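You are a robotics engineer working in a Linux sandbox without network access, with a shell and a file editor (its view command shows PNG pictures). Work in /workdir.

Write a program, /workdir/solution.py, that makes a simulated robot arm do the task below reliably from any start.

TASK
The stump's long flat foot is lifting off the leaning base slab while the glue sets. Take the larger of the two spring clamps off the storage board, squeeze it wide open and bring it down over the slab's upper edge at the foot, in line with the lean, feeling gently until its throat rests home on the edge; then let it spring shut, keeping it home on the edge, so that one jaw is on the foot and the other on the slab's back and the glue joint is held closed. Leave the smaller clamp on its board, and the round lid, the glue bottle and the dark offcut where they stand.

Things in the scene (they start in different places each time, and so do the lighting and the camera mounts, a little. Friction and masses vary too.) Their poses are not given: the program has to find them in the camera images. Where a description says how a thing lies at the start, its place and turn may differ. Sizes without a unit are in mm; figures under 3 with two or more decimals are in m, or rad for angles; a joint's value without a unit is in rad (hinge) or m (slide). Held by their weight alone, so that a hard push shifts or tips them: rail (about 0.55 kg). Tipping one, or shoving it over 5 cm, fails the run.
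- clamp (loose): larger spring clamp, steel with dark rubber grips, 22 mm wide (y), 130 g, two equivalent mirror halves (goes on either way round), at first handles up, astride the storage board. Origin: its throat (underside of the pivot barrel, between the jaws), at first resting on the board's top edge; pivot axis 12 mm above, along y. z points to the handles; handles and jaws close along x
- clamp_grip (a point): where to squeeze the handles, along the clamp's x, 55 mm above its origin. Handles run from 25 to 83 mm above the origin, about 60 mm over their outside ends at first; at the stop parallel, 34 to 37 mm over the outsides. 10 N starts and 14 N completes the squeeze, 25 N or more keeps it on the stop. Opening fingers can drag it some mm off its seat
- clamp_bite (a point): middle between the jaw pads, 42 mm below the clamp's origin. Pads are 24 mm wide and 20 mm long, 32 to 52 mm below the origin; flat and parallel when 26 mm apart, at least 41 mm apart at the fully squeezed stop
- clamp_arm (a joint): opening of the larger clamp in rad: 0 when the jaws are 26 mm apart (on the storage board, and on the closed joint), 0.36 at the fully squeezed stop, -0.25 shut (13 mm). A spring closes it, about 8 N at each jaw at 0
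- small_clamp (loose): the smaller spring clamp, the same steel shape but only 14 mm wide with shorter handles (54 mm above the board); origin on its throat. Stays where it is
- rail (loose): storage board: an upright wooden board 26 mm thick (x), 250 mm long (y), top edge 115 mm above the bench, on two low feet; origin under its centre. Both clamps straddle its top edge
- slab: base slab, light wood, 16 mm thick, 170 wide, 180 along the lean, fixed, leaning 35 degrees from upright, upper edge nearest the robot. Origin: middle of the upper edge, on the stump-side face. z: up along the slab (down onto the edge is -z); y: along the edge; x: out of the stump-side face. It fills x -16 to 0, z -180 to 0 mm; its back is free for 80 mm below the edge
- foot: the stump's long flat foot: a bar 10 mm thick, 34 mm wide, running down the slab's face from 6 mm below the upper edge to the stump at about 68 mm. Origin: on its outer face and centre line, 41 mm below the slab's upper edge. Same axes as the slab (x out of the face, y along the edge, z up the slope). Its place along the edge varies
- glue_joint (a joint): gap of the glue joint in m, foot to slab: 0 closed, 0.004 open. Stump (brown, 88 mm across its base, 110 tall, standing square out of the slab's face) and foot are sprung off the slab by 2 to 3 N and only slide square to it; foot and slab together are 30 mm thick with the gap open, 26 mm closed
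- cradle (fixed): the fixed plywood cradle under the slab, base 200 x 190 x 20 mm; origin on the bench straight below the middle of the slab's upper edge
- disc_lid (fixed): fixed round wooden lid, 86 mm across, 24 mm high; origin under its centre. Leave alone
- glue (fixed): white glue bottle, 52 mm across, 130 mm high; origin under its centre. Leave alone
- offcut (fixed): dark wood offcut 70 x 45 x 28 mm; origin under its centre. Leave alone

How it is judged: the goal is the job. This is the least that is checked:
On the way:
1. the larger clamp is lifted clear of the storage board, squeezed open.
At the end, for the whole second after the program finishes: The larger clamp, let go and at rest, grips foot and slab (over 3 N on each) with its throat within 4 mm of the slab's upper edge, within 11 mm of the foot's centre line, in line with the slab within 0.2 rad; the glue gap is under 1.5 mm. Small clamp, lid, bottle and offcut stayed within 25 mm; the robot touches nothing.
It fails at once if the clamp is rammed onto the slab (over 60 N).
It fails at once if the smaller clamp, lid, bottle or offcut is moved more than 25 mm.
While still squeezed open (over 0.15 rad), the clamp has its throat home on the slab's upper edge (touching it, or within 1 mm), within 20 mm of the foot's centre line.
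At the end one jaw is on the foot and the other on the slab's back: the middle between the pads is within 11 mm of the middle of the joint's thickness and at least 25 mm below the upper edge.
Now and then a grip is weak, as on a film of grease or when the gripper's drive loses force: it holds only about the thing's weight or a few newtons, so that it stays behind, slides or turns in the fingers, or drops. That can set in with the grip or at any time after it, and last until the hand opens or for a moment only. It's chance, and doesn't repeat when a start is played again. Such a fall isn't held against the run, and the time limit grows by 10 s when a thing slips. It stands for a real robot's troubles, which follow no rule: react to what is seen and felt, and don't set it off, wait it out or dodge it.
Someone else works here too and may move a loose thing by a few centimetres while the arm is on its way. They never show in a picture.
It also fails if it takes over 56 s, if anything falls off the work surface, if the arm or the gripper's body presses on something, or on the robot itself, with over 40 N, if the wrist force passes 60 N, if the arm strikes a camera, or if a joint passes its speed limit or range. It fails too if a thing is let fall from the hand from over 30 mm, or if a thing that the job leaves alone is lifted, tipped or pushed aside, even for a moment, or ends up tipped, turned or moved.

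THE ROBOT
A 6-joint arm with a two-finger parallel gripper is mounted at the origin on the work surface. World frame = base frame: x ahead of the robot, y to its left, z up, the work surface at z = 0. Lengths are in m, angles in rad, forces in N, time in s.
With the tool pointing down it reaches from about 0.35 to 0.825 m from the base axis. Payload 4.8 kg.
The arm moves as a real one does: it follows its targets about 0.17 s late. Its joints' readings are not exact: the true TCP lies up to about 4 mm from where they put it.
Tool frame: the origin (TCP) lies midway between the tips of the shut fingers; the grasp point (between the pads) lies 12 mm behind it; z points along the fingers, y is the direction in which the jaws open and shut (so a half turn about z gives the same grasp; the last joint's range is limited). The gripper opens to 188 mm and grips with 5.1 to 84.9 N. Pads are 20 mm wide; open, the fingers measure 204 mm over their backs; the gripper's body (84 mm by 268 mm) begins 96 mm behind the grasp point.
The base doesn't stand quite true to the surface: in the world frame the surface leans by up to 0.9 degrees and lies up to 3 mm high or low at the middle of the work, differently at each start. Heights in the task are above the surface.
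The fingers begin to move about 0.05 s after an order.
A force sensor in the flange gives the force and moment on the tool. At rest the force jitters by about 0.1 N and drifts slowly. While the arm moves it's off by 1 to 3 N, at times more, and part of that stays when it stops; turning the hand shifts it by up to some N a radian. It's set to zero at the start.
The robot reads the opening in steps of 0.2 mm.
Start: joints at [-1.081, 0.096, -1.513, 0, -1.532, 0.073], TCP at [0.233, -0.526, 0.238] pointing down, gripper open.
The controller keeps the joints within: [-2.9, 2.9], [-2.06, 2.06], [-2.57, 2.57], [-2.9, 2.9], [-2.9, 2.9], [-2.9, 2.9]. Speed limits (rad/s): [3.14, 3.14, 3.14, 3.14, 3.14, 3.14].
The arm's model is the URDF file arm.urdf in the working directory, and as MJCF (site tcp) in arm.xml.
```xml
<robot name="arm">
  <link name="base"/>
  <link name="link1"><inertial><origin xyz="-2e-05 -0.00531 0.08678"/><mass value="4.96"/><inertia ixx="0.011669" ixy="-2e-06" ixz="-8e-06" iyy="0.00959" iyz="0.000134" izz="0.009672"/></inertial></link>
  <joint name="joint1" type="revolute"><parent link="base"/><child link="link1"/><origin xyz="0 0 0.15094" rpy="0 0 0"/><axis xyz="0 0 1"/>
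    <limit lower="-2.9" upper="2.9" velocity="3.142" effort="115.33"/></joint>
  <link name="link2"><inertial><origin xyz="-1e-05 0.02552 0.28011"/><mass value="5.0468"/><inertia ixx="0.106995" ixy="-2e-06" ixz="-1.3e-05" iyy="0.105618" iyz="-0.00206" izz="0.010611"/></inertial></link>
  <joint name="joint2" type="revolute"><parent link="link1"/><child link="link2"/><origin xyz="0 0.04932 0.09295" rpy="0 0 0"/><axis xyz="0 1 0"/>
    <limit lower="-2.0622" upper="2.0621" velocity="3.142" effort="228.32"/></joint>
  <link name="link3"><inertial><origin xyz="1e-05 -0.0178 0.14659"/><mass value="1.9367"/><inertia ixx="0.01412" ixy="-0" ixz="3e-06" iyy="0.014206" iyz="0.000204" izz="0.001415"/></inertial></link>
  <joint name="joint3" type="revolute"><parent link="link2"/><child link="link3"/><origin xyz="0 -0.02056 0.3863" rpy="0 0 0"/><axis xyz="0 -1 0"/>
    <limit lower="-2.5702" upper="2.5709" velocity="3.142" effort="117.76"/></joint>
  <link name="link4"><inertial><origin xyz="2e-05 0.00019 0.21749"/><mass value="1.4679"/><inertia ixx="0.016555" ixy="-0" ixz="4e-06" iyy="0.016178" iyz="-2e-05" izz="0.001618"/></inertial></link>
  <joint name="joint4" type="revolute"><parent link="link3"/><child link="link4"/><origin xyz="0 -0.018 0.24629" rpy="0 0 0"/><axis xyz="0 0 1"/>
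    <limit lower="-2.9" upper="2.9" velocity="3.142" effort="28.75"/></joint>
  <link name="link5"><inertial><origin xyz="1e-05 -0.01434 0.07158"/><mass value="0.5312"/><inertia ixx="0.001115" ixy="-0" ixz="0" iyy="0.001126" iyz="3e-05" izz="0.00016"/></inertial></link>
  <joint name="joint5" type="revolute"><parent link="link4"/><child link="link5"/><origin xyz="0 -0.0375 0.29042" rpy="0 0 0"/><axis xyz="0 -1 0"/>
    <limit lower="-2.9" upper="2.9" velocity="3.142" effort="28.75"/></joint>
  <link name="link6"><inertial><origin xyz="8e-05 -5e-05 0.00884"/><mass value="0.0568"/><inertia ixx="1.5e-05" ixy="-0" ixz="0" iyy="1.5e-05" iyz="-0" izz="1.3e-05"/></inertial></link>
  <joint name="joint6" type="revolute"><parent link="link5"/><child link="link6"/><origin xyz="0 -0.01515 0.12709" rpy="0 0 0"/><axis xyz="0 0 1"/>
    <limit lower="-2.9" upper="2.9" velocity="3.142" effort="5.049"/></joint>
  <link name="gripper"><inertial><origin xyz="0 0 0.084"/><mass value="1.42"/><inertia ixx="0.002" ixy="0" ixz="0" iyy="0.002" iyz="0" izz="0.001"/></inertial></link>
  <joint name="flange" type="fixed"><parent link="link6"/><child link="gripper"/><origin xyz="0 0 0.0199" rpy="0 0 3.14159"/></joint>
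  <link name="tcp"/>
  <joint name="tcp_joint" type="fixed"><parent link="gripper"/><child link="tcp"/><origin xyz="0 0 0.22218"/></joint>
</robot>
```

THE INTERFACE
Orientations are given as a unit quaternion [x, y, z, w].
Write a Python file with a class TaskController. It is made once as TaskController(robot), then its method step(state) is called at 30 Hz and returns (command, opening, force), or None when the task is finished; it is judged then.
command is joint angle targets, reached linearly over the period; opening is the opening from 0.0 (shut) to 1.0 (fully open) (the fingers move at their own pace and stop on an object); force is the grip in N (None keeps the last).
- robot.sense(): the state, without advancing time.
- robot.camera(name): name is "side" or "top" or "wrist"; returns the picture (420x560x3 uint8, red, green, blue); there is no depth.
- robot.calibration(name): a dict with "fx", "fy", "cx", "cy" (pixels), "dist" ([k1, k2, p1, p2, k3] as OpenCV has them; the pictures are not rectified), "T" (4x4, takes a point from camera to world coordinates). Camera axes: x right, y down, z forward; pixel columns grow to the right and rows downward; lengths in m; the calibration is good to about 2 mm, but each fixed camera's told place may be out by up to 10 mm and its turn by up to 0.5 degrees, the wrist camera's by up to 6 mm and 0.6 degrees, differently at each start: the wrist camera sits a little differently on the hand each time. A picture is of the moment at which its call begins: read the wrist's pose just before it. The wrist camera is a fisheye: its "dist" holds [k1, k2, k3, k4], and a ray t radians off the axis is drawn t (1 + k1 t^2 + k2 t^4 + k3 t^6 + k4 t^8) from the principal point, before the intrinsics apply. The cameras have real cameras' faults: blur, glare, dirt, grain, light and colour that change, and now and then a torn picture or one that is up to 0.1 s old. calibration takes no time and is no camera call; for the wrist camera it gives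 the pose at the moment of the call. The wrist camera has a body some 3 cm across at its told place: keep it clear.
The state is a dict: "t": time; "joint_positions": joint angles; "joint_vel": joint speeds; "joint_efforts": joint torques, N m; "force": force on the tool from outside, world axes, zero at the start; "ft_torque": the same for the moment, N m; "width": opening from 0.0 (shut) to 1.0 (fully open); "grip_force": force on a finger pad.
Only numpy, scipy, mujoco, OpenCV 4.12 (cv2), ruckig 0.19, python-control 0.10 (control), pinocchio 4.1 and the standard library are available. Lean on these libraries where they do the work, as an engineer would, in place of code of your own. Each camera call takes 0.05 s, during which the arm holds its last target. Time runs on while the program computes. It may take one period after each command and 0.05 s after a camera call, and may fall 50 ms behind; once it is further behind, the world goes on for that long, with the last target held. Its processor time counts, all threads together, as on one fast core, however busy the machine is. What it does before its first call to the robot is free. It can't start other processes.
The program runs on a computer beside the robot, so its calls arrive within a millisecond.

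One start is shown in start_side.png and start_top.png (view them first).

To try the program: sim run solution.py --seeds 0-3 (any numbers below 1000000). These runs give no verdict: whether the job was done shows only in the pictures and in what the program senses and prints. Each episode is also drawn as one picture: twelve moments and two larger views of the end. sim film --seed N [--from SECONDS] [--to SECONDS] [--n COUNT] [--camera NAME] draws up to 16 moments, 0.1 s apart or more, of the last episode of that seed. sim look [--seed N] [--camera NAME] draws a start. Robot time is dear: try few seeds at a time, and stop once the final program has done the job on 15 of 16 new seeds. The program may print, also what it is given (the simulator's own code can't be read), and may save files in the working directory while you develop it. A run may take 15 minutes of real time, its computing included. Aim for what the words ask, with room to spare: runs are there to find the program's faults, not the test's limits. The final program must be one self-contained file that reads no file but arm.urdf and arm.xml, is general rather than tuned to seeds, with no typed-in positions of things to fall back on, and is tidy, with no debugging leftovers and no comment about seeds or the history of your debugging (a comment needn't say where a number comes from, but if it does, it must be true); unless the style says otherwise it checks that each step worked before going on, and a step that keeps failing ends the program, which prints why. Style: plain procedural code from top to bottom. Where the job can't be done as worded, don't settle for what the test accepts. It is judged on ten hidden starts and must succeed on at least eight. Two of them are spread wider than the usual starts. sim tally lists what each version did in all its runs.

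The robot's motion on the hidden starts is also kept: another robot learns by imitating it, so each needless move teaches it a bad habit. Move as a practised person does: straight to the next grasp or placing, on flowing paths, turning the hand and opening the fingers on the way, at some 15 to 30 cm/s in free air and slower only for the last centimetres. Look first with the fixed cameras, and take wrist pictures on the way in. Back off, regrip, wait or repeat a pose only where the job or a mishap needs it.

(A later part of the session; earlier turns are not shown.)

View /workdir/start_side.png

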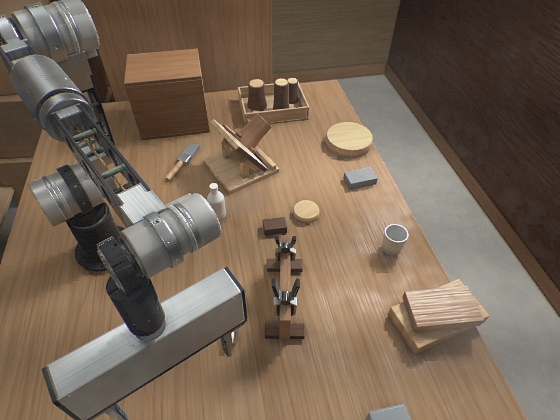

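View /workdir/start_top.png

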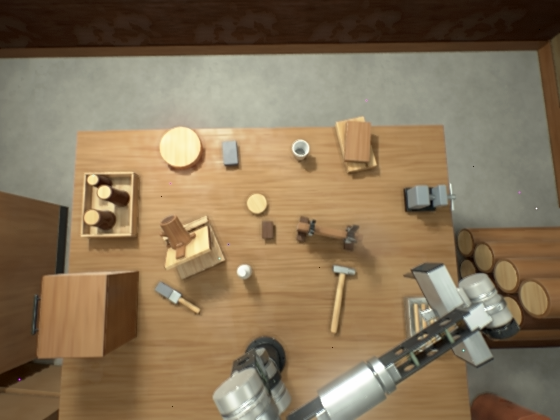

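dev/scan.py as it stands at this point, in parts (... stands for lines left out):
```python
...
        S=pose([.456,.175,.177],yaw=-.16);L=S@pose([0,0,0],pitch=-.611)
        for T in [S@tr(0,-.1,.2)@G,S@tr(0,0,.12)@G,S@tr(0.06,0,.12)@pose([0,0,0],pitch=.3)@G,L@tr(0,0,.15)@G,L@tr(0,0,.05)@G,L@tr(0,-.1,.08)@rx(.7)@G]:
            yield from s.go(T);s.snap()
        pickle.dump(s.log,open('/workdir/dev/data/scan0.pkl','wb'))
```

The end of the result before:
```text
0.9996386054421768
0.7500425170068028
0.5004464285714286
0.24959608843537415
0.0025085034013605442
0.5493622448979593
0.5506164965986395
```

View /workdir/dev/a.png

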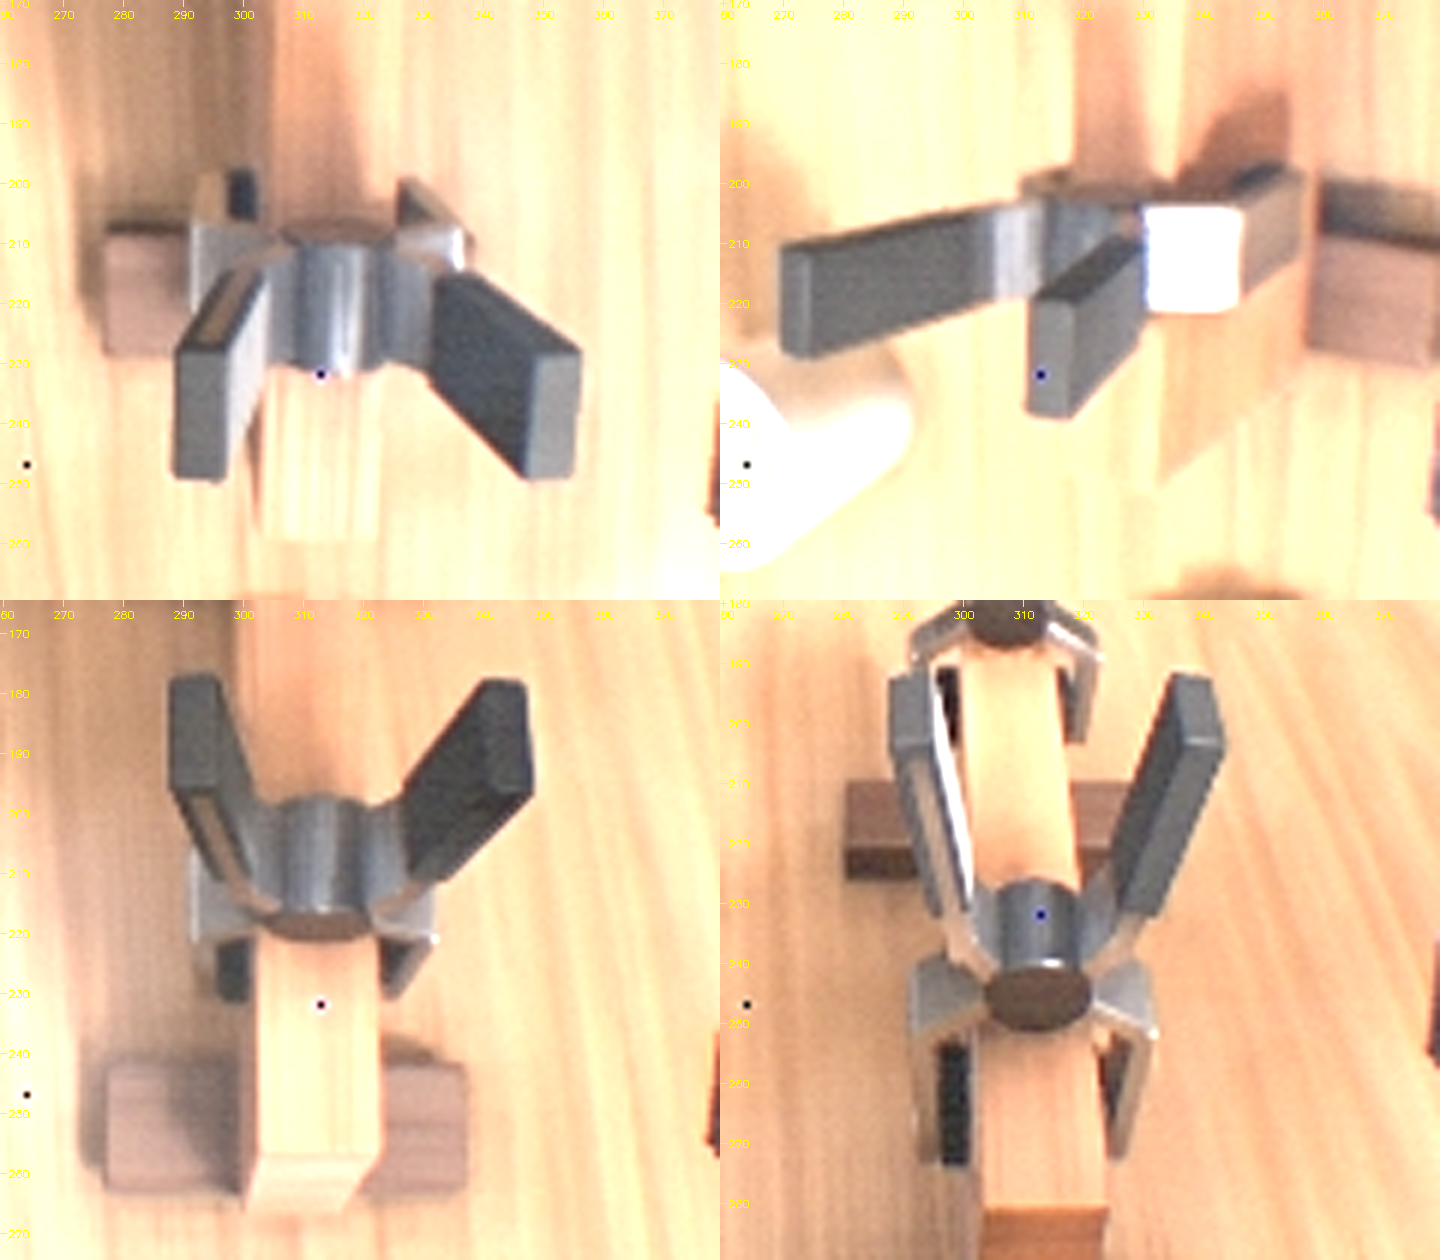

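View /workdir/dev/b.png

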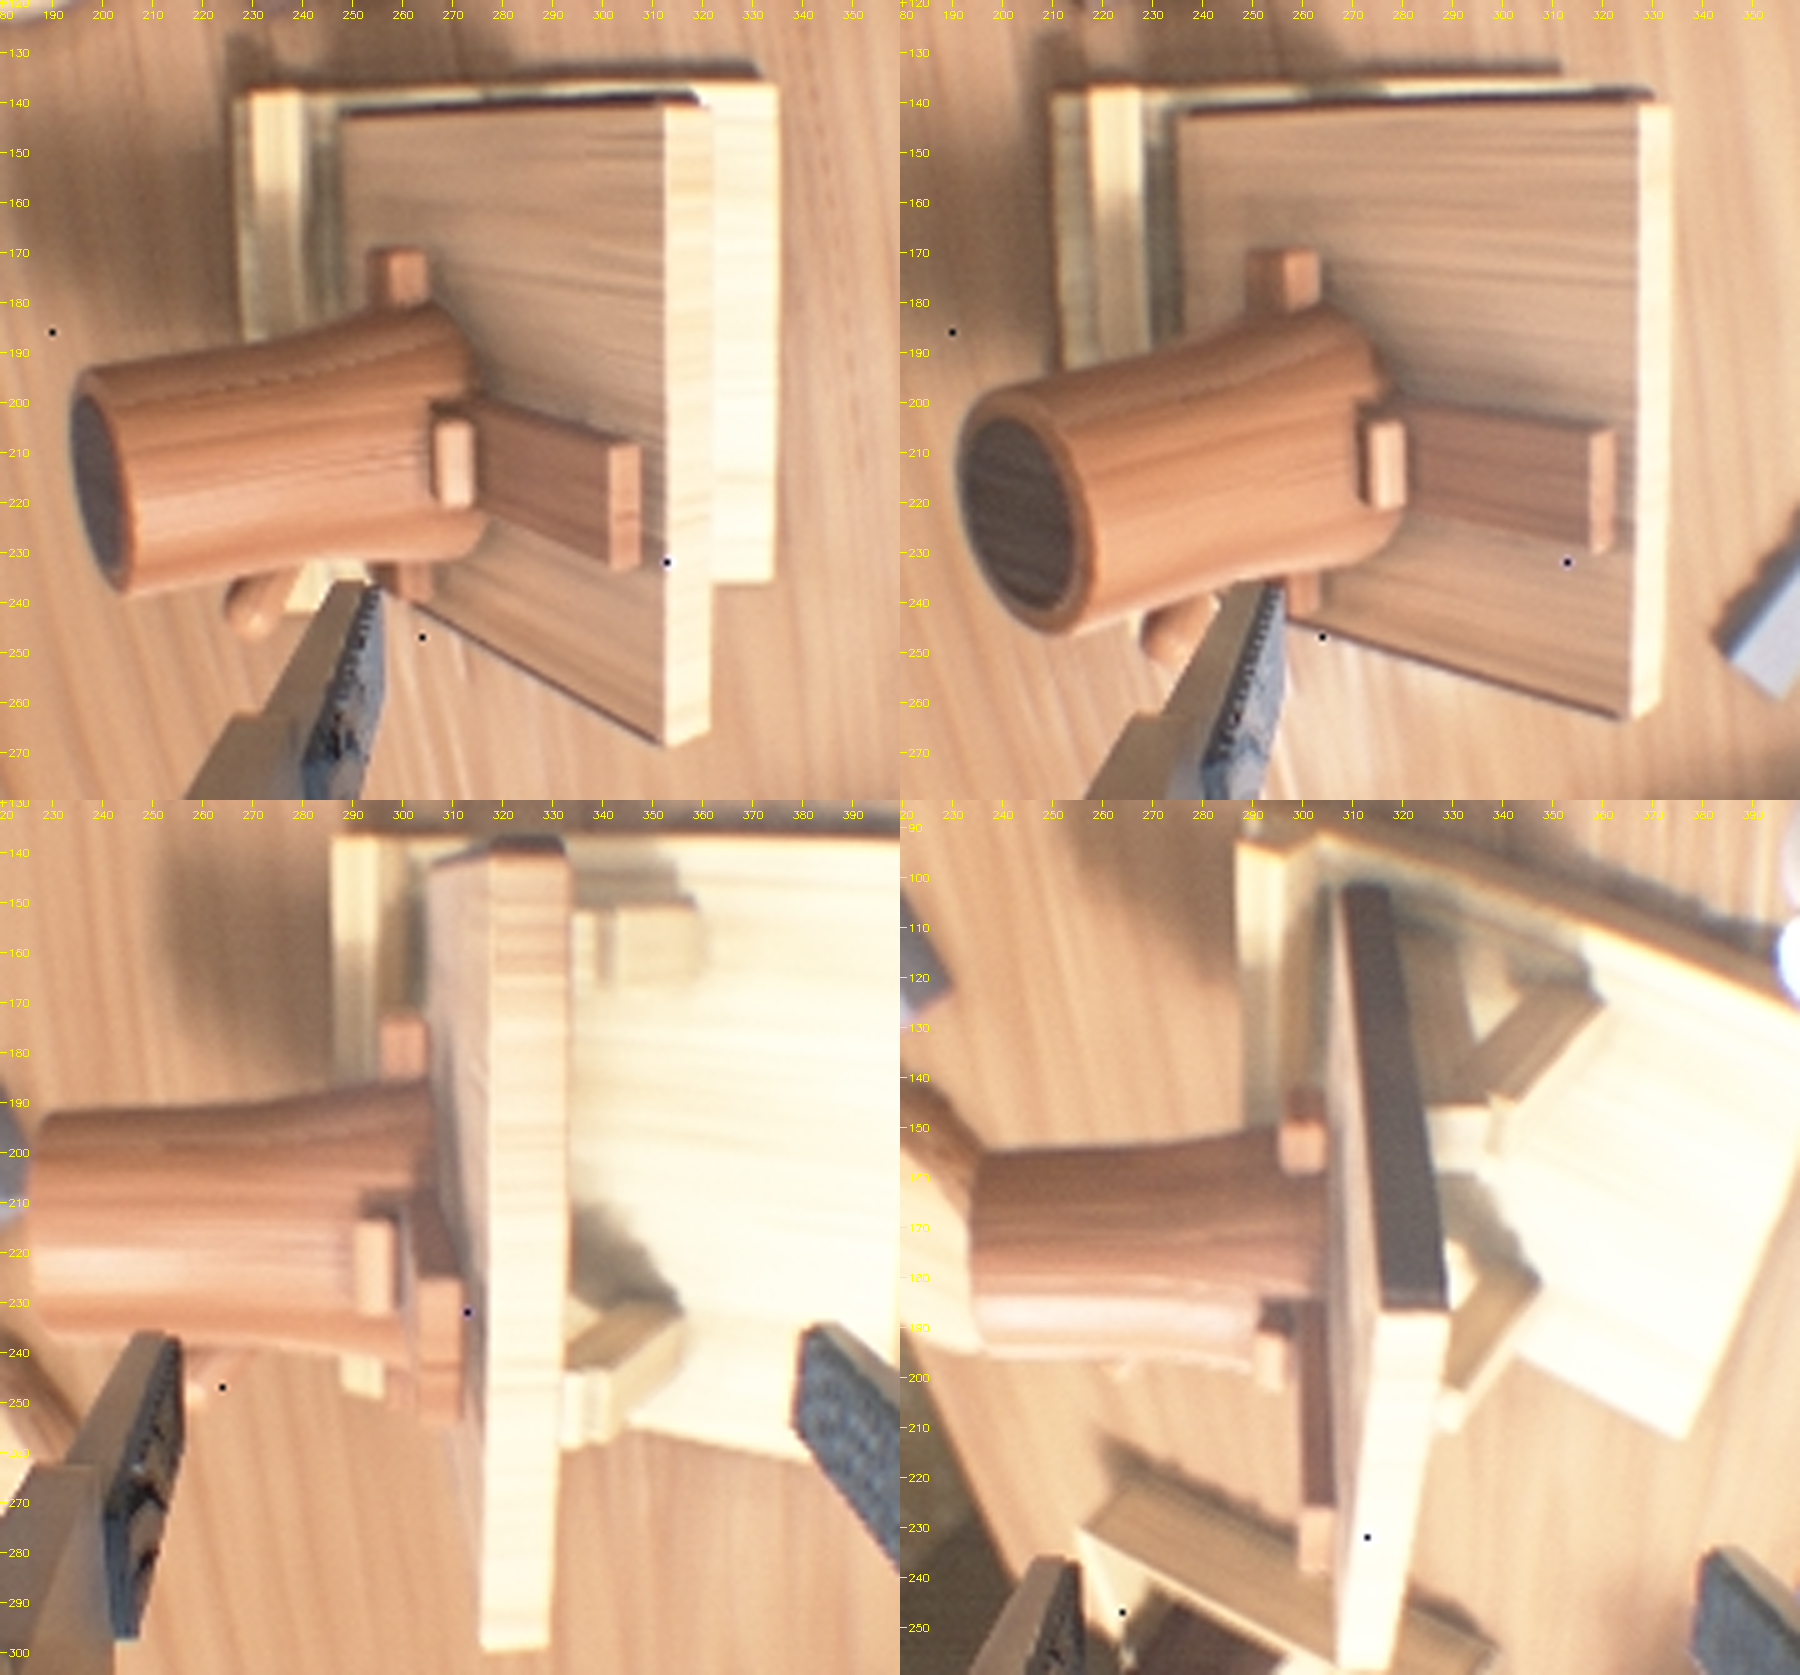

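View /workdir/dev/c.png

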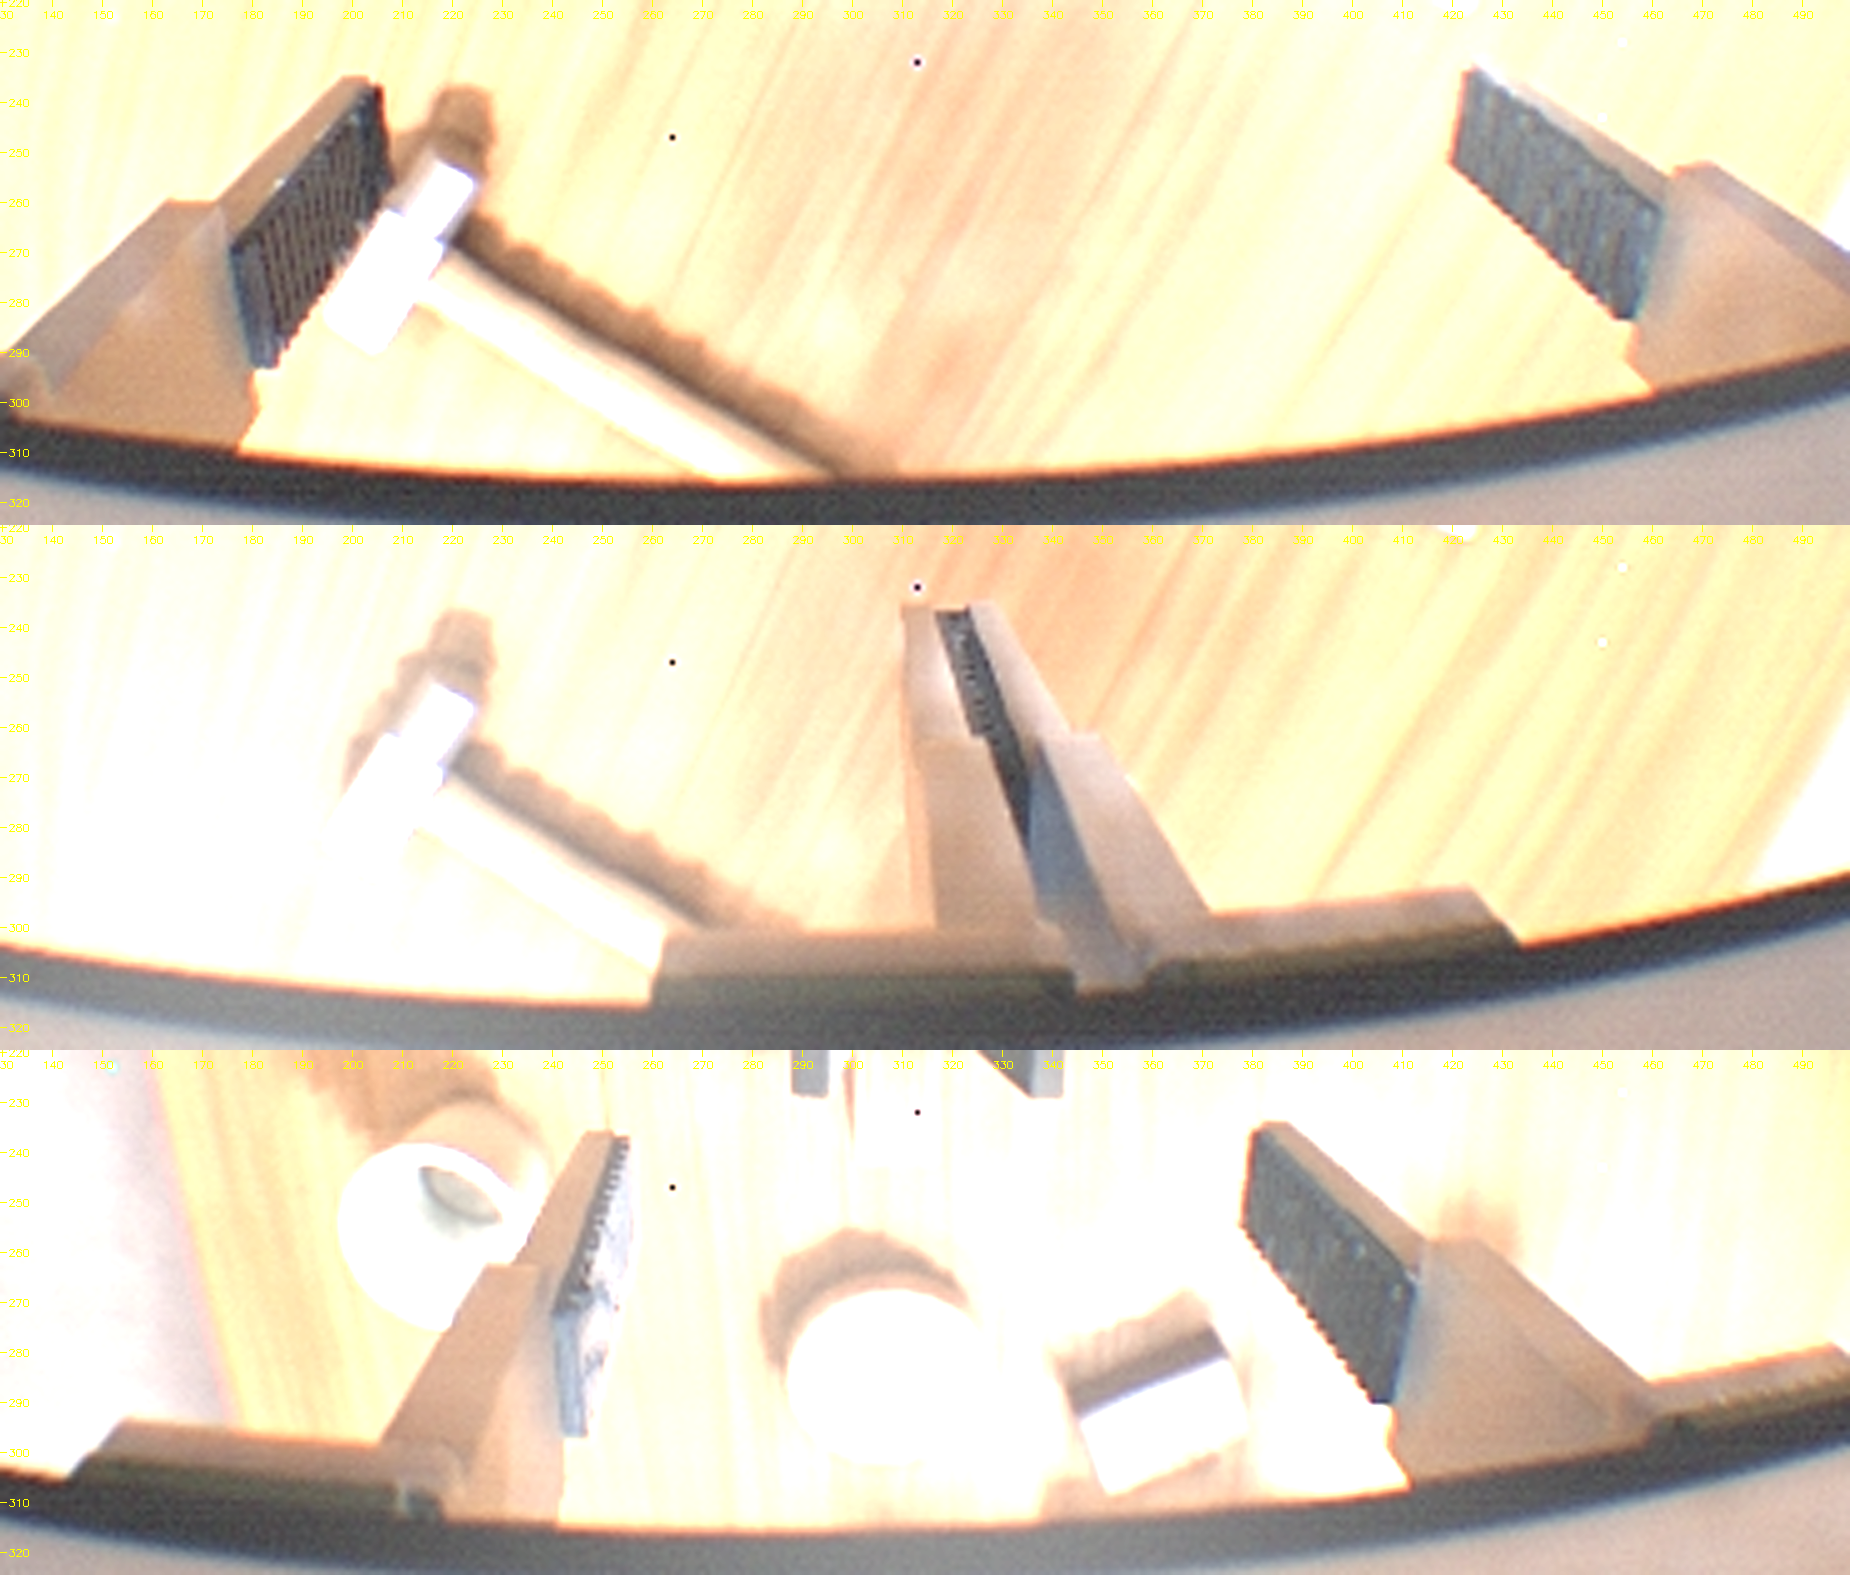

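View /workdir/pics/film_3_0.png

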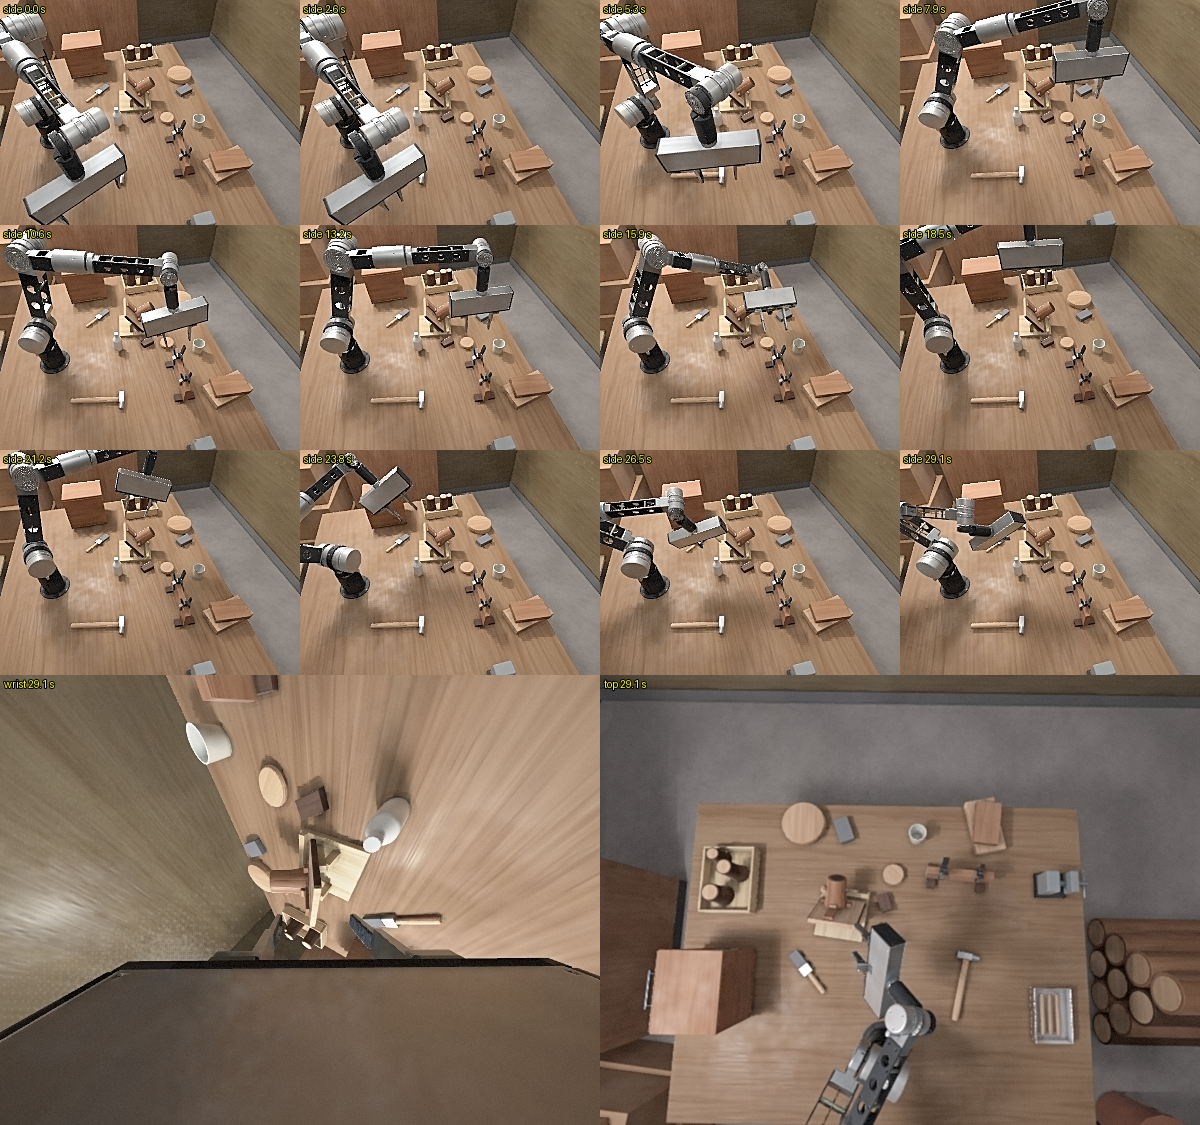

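```bash
cd /workdir/dev; cat > eng.py <<'E'
import numpy as np, cv2
from scipy.spatial.transform import Rotation as Ro
def move(T,p): return p@T[:3,:3].T+T[:3,3]
def six(v):
    T=np.eye(4);T[:3,:3]=cv2.Rodrigues(np.array(v[3:6],float))[0];T[:3,3]=v[:3];return T
def project(c,T,p):
    q=(p-T[:3,3])@T[:3,:3];k=c['dist']
    x,y,z=q[...,0],q[...,1],q[...,2]
    if len(k)==4:
        r=np.hypot(x,y)+1e-9;t=np.arctan2(r,z);s=t*t
        g=t*(1+s*(k[0]+s*(k[1]+s*(k[2]+s*k[3]))))/r;u,v=x*g,y*g
    else:
        x,y=x/z,y/z;s=x*x+y*y;g=1+s*(k[0]+s*(k[1]+s*k[4]))
        u=x*g+2*k[2]*x*y+k[3]*(s+2*x*x);v=y*g+k[2]*(s+2*y*y)+2*k[3]*x*y
    return np.stack([c['fx']*u+c['cx'],c['fy']*v+c['cy']],-1)
def box(x0,x1,y0,y1,z0,z1):
    return np.array([[(x,y,z) for x,y in ((x0,y0),(x1,y0),(x1,y1),(x0,y1))] for z in (z0,z1)],float)
def bar(a,b,t,w):
    a,b=np.array(a,float),np.array(b,float);d=(b-a)/np.linalg.norm(b-a);n=np.array([d[1],-d[0]])*t/2
    return np.array([[(x,y,z) for x,z in (a-n,a+n,b+n,b-n)] for y in (-w/2,w/2)])
def cone(axis,c,h0,r0,h1,r1,n=16):
    a=np.arange(n)*2*np.pi/n
    return np.roll(np.array([np.c_[np.full(n,h),c[0]+r*np.cos(a),c[1]+r*np.sin(a)] for h,r in ((h0,r0),(h1,r1))]),axis,2)
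def topo(solids):
    F=[];st=[];E=[];EF=[];sm=[];own=[];o=0
    for k,s in enumerate(solids):
        n=s.shape[1];f=len(F);st.append(f)
        for i in range(n):
            j=(i+1)%n;F.append((o+i,o+j,o+n+i))
            E+=[(o+i,o+j),(o+n+i,o+n+j),(o+j,o+n+j)];EF+=[(f+i,f+n),(f+i,f+n+1),(f+i,f+j)];sm+=[False,False,n>4]
        F+=[(o,o+1,o+2),(o+n,o+n+1,o+n+2)];own+=[k]*(n+2);o+=2*n
    t=dict(F=np.array(F),st=np.array(st),E=np.array(E),EF=np.array(EF),sm=np.array(sm),own=np.array(own))
    V=np.vstack([s.reshape(-1,3) for s in solids]);cen=np.array([s.reshape(-1,3).mean(0) for s in solids])
    F=t['F'];N=np.cross(V[F[:,1]]-V[F[:,0]],V[F[:,2]]-V[F[:,0]]);fl=((V[F[:,0]]-cen[t['own']])*N).sum(1)<0
    F[fl]=F[fl][:,::-1]
    return t
def samples(t,V,c,T,step=5):
    F=t['F'];N=np.cross(V[F[:,1]]-V[F[:,0]],V[F[:,2]]-V[F[:,0]]);N/=np.linalg.norm(N,axis=1)[:,None];d=(N*V[F[:,0]]).sum(1)
    eye=T[:3,3];h=N@eye-d;fr=(h>0)[t['EF']];ok=np.where(t['sm'],fr[:,0]!=fr[:,1],fr.any(1))
    uv=project(c,T,V);L=np.linalg.norm(uv[t['E'][:,0]]-uv[t['E'][:,1]],axis=1)
    n=np.where(ok,np.minimum((L/step+.4).astype(int),40),0);e=np.repeat(np.arange(len(n)),n);f=(np.arange(len(e))-np.repeat(np.cumsum(n)-n,n)+.5)/n[e]
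    a,b=t['E'][e].T;P=V[a]+(V[b]-V[a])*f[:,None]
    g=P@N.T-d+2e-4;hh=h+2e-4;s=g/(g-hh+1e-12)
    lo=np.maximum.reduceat(np.where(g>0,np.where(hh>0,9,s),0),t['st'],1);hi=np.minimum.reduceat(np.where((g<=0)&(hh>0),s,1),t['st'],1)
    vis=~(lo<hi).any(1)
    return a[vis],b[vis],f[vis],t['own'][t['EF'][e[vis],0]]
def feat(im):
    L=np.log(im.astype(np.float32)+12)
    return cv2.transform(L,np.array([[.3,.5,.2],[1,-1,0],[0,.7,-.7]],np.float32))
def profiles(Fm,uv,tn,R,sub=.5):
    nr=np.c_[-tn[:,1],tn[:,0]];o=np.arange(-R,R+.01,sub);acc=0
    o2=np.arange(-R-1,R+1.01,sub)
    for k in (-1.5,0,1.5):
        p=(uv+k*tn)[:,None]+nr[:,None]*o2[None,:,None]
        acc=acc+cv2.remap(Fm,p.astype(np.float32),None,cv2.INTER_CUBIC,borderMode=cv2.BORDER_REPLICATE)/3
    m=int(round(1/sub));g=acc[:,m+1:len(o2)-m+1]-acc[:,m-1:len(o2)-m-1]
    return o,np.linalg.norm(g,axis=2)/(2*sub),nr
def draw(im,uv,tn,bx,k=5,gain=1):
    x0,y0,x1,y1=bx
    c=cv2.resize(im[y0:y1,x0:x1,::-1],None,fx=k,fy=k,interpolation=cv2.INTER_CUBIC);c=np.clip(c*float(gain),0,255).astype(np.uint8)
    for p,t in zip(uv,tn):
        a=(p-t*.9-(x0,y0)+.5)*k;b=(p+t*.9-(x0,y0)+.5)*k
        cv2.line(c,tuple(np.int32(a*16)),tuple(np.int32(b*16)),(0,255,0),1,cv2.LINE_AA,4)
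    return c
E
cat > shapefit.py <<'E'
from eng import *;from geo import fk,pose
import pickle,sys,json,os
L=pickle.load(open('data/scan0.pkl','rb'))
P0=dict(  # value, sigma
 rx=(655,10),ry=(-285,10),rz=(0,5),ra=(-60,50),rb=(0,10),rc=(0,10),cy=(68,10),sy=(-65,10),
 fw=(50,8),fy0=(80,8),fy1=(120,8),fh=(16,5),
 br=(12,1),bw=(22,2),g0x=(17,3),g0z=(24,3),g1x=(26,3),g1z=(80,3),gt=(8,2),gw=(22,2),
 j0x=(24,3),j0z=(0,3),j1x=(22,3),j1z=(-52,3),jt=(6,2),jw=(22,2),px=(19,3),
 s1x=(22,3),s1z=(53,3),s0x=(17,3),s0z=(24,3),sgw=(14,2),
 sx=(456,10),sY=(175,10),sz=(177,10),sa=(-160,50),sb=(0,10),sc=(0,10),fo=(20,10),
 b0=(-55,15),b1=(145,15),bw2=(95,3),l0=(118,10),l1=(135,10),lh=(40,10),lw=(95,5),
 stz=(-112,5),r0=(44,2),r1=(36,3),r2=(33,3),h1=(45,.1),h2=(114,3),k0=(14,.1),k1=(26,3),kz=(-62,5),kw=(12,3),
 pl=(-45,4),pt=(3,1),pw=(10,.3),pz=(0,.3),po=(0,.5),ft=(8,1),fz=(0,1),fx=(10,1),
 m0=(0,3),m1=(0,3),m2=(0,3),m3=(0,6),m4=(0,6),m5=(0,6))
for i in range(6,20):
    for j in range(6):P0['e%d_%d'%(i,j)]=(0,.7 if j<3 else 1.5)
names=list(P0);mu=np.array([P0[k][0] for k in names],float);sg=np.array([P0[k][1] for k in names],float)
def clamp(p,small):
    w=p['sgw']-p['gw'] if small else 0
    h=[bar((p['s0x'],p['s0z']),(p['s1x'],p['s1z']),p['gt'],p['sgw']) if small else bar((p['g0x'],p['g0z']),(p['g1x'],p['g1z']),p['gt'],p['gw']),
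       bar((p['j0x'],p['j0z']),(p['j1x'],p['j1z']),p['jt'],p['jw']+w),box(.013,p['px'],-.012-w/2,.012+w/2,-.052,-.032),
       bar((.005,.010),(p['j0x'],p['j0z']),p['jt'],p['jw']+w),bar((.005,.014),(p['g0x'],p['g0z']),.005,p['jw']+w)]
    return h+[s*(-1,1,1) for s in h]+[cone(1,(.012,0),-(p['bw']+w)/2,p['br'],(p['bw']+w)/2,p['br'],12)]
def scene(x,i):
    p=dict(zip(names,x/1000));st,c=L[i][:2];H=fk(st['joint_positions']);M=np.linalg.inv(H)@c['T']@six([p['m%d'%j] for j in range(6)])
    if i>=6:H=H@six([p['e%d_%d'%(i,j)] for j in range(6)])
    w=st['width']*.188/2+p['po'];S=[]
    f=[box(-p['pw'],p['pw'],w,w+p['pt'],p['pl'],p['pz']),box(-p['fx'],p['fx'],w+p['pt'],w+p['ft'],p['pl'],p['fz'])]
    S+=[move(H,s) for s in f+[s*(1,-1,1) for s in f]]
    if 6<=i<14:
        T=pose([p['rx'],p['ry'],p['rz']],p['ra'],p['rb'],p['rc'])
        r=[box(-.013,.013,-.125,.125,p['fh'],.115),box(-p['fw'],p['fw'],p['fy0'],p['fy1'],0,p['fh']),box(-p['fw'],p['fw'],-p['fy1'],-p['fy0'],0,p['fh'])]
        r+=[s+(0,p['cy'],.115) for s in clamp(p,0)]+[s+(0,p['sy'],.115) for s in clamp(p,1)]
        S+=[move(T,s) for s in r]
    if i>=14:
        T=pose([p['sx'],p['sY'],p['rz']],p['sa'],p['sb'],p['sc']);U=T@pose([0,0,p['sz']],pitch=-np.radians(35))
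        S+=[move(T,s) for s in (box(p['b0'],p['b1'],-p['bw2'],p['bw2'],0,.02),box(p['l0'],p['l1'],-p['lw'],p['lw'],.02,p['lh']))]
        S+=[move(U,box(-.016,0,-.085,.085,-.18,0))]
        S+=[move(U,s+(0,p['fo'],0)) for s in (box(.004,.014,-.017,.017,-.076,-.006),cone(0,(0,p['stz']),.004,p['r0'],p['h1'],p['r1']),cone(0,(0,p['stz']),p['h1'],p['r1'],p['h2'],p['r2']),box(p['k0'],p['k1'],-p['kw'],p['kw'],-.085,p['kz']))]
    return S,H@M,c
def pts(x,i,sm):
    S,T,c=scene(x,i);V=np.vstack([s.reshape(-1,3) for s in S]);a,b,f,_=sm;P=V[a]+(V[b]-V[a])*f[:,None];return project(c,T,P),project(c,T,P+(V[b]-V[a])*.01)
def look(x,i):
    S,T,c=scene(x,i);V=np.vstack([s.reshape(-1,3) for s in S]);sm=samples(topo(S),V,c,T,4);uv,u2=pts(x,i,sm);tn=u2-uv;tn/=np.linalg.norm(tn,axis=1)[:,None];return sm,uv,tn
IM=[((l[2].astype(float)+l[3])/2).astype(np.uint8) for l in L];FE=[feat(i) for i in IM]
def fit(x,frames,sigs,free):
    fr=np.array([k for k,n in enumerate(names) if free(n)])
    for sig in sigs:
        A=np.diag(1/sg[fr]**2);B=(mu-x)[fr]/sg[fr]**2
        for i in frames:
            sm,uv,tn=look(x,i);o,g,nr=profiles(FE[i],uv,tn,max(3,int(sig*3)))
            pk=np.zeros_like(g);pk[:,1:-1]=(g[:,1:-1]>g[:,:-2])&(g[:,1:-1]>=g[:,2:])
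            s=pk*g*g/(g*g+.05**2)*np.exp(-.5*(o/sig)**2);k=np.clip(s.argmax(1),1,len(o)-2);n=np.arange(len(k));w=s[n,k]*((uv[:,1]<300)&(uv[:,1]>3))
            a,b,c=g[n,k-1],g[n,k],g[n,k+1];r=o[k]+.5*np.clip(.5*(a-c)/(a-2*b+c-1e-9),-.5,.5)
            J=np.zeros((len(uv),len(fr)))
            for j,kk in enumerate(fr):
                if names[kk][0]=='e' and not names[kk].startswith('e%d_'%i):continue
                y=x.copy();y[kk]+=.1;J[:,j]=((pts(y,i,sm)[0]-uv)*nr).sum(1)/.1
            w=w/max(sig,1)**2;A+=J.T@(J*w[:,None]);B+=J.T@(w*r)
        x=x.copy();x[fr]+=np.linalg.solve(A,B)
    return x
def show(x,rows,fn,k=4):
    cv2.imwrite(fn,np.vstack([np.hstack([draw(IM[i],*look(x,i)[1:],bx,k,1.1) for i,bx in r]) for r in rows]))
if __name__=='__main__':
    x=fit(mu,range(6),[4,3,2,1.5,1],lambda n:n[0]=='m' or n=='pl')
    x=fit(x,range(6,20),[8,6,5,4,3,3,2,2],lambda n:n in 'rx ry ra cy sy sx sY sa fo sz'.split())
    np.save('x.npy',x);print({n:round(float(v),1) for n,v in zip(names,x) if n[0]!='e'})
    show(x,[[(8,(240,50,390,290)),(9,(250,50,400,290)),(12,(240,80,390,320))]],'a.png')
    show(x,[[(15,(180,110,400,310)),(18,(220,110,440,310))],[(19,(210,80,430,280)),(2,(210,120,430,320))]],'b.png')
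E
time python3 shapefit.py
```

View /workdir/dev/a.png

View /workdir/dev/b.png

```text
{'rx': 644.2, 'ry': -284.1, 'rz': 0.0, 'ra': -67.3, 'rb': 0.0, 'rc': 0.0, 'cy': 67.0, 'sy': -64.1, 'fw': 50.0, 'fy0': 80.0, 'fy1': 120.0, 'fh': 16.0, 'br': 12.0, 'bw': 22.0, 'g0x': 17.0, 'g0z': 24.0, 'g1x': 26.0, 'g1z': 80.0, 'gt': 8.0, 'gw': 22.0, 'j0x': 24.0, 'j0z': 0.0, 'j1x': 22.0, 'j1z': -52.0, 'jt': 6.0, 'jw': 22.0, 'px': 19.0, 's1x': 22.0, 's1z': 53.0, 's0x': 17.0, 's0z': 24.0, 'sgw': 14.0, 'sx': 450.4, 'sY': 175.3, 'sz': 177.8, 'sa': -136.8, 'sb': 0.0, 'sc': 0.0, 'fo': 14.1, 'b0': -55.0, 'b1': 145.0, 'bw2': 95.0, 'l0': 118.0, 'l1': 135.0, 'lh': 40.0, 'lw': 95.0, 'stz': -112.0, 'r0': 44.0, 'r1': 36.0, 'r2': 33.0, 'h1': 45.0, 'h2': 114.0, 'k0': 14.0, 'k1': 26.0, 'kz': -62.0, 'kw': 12.0, 'pl': -36.1, 'pt': 3.0, 'pw': 10.0, 'pz': 0.0, 'po': 0.0, 'ft': 8.0, 'fz': 0.0, 'fx': 10.0, 'm0': -0.9, 'm1': -1.4, 'm2': 6.9, 'm3': 9.3, 'm4': -0.4, 'm5': -2.3}

real	0m3.416s
user	0m4.112s
sys	0m0.239s
```

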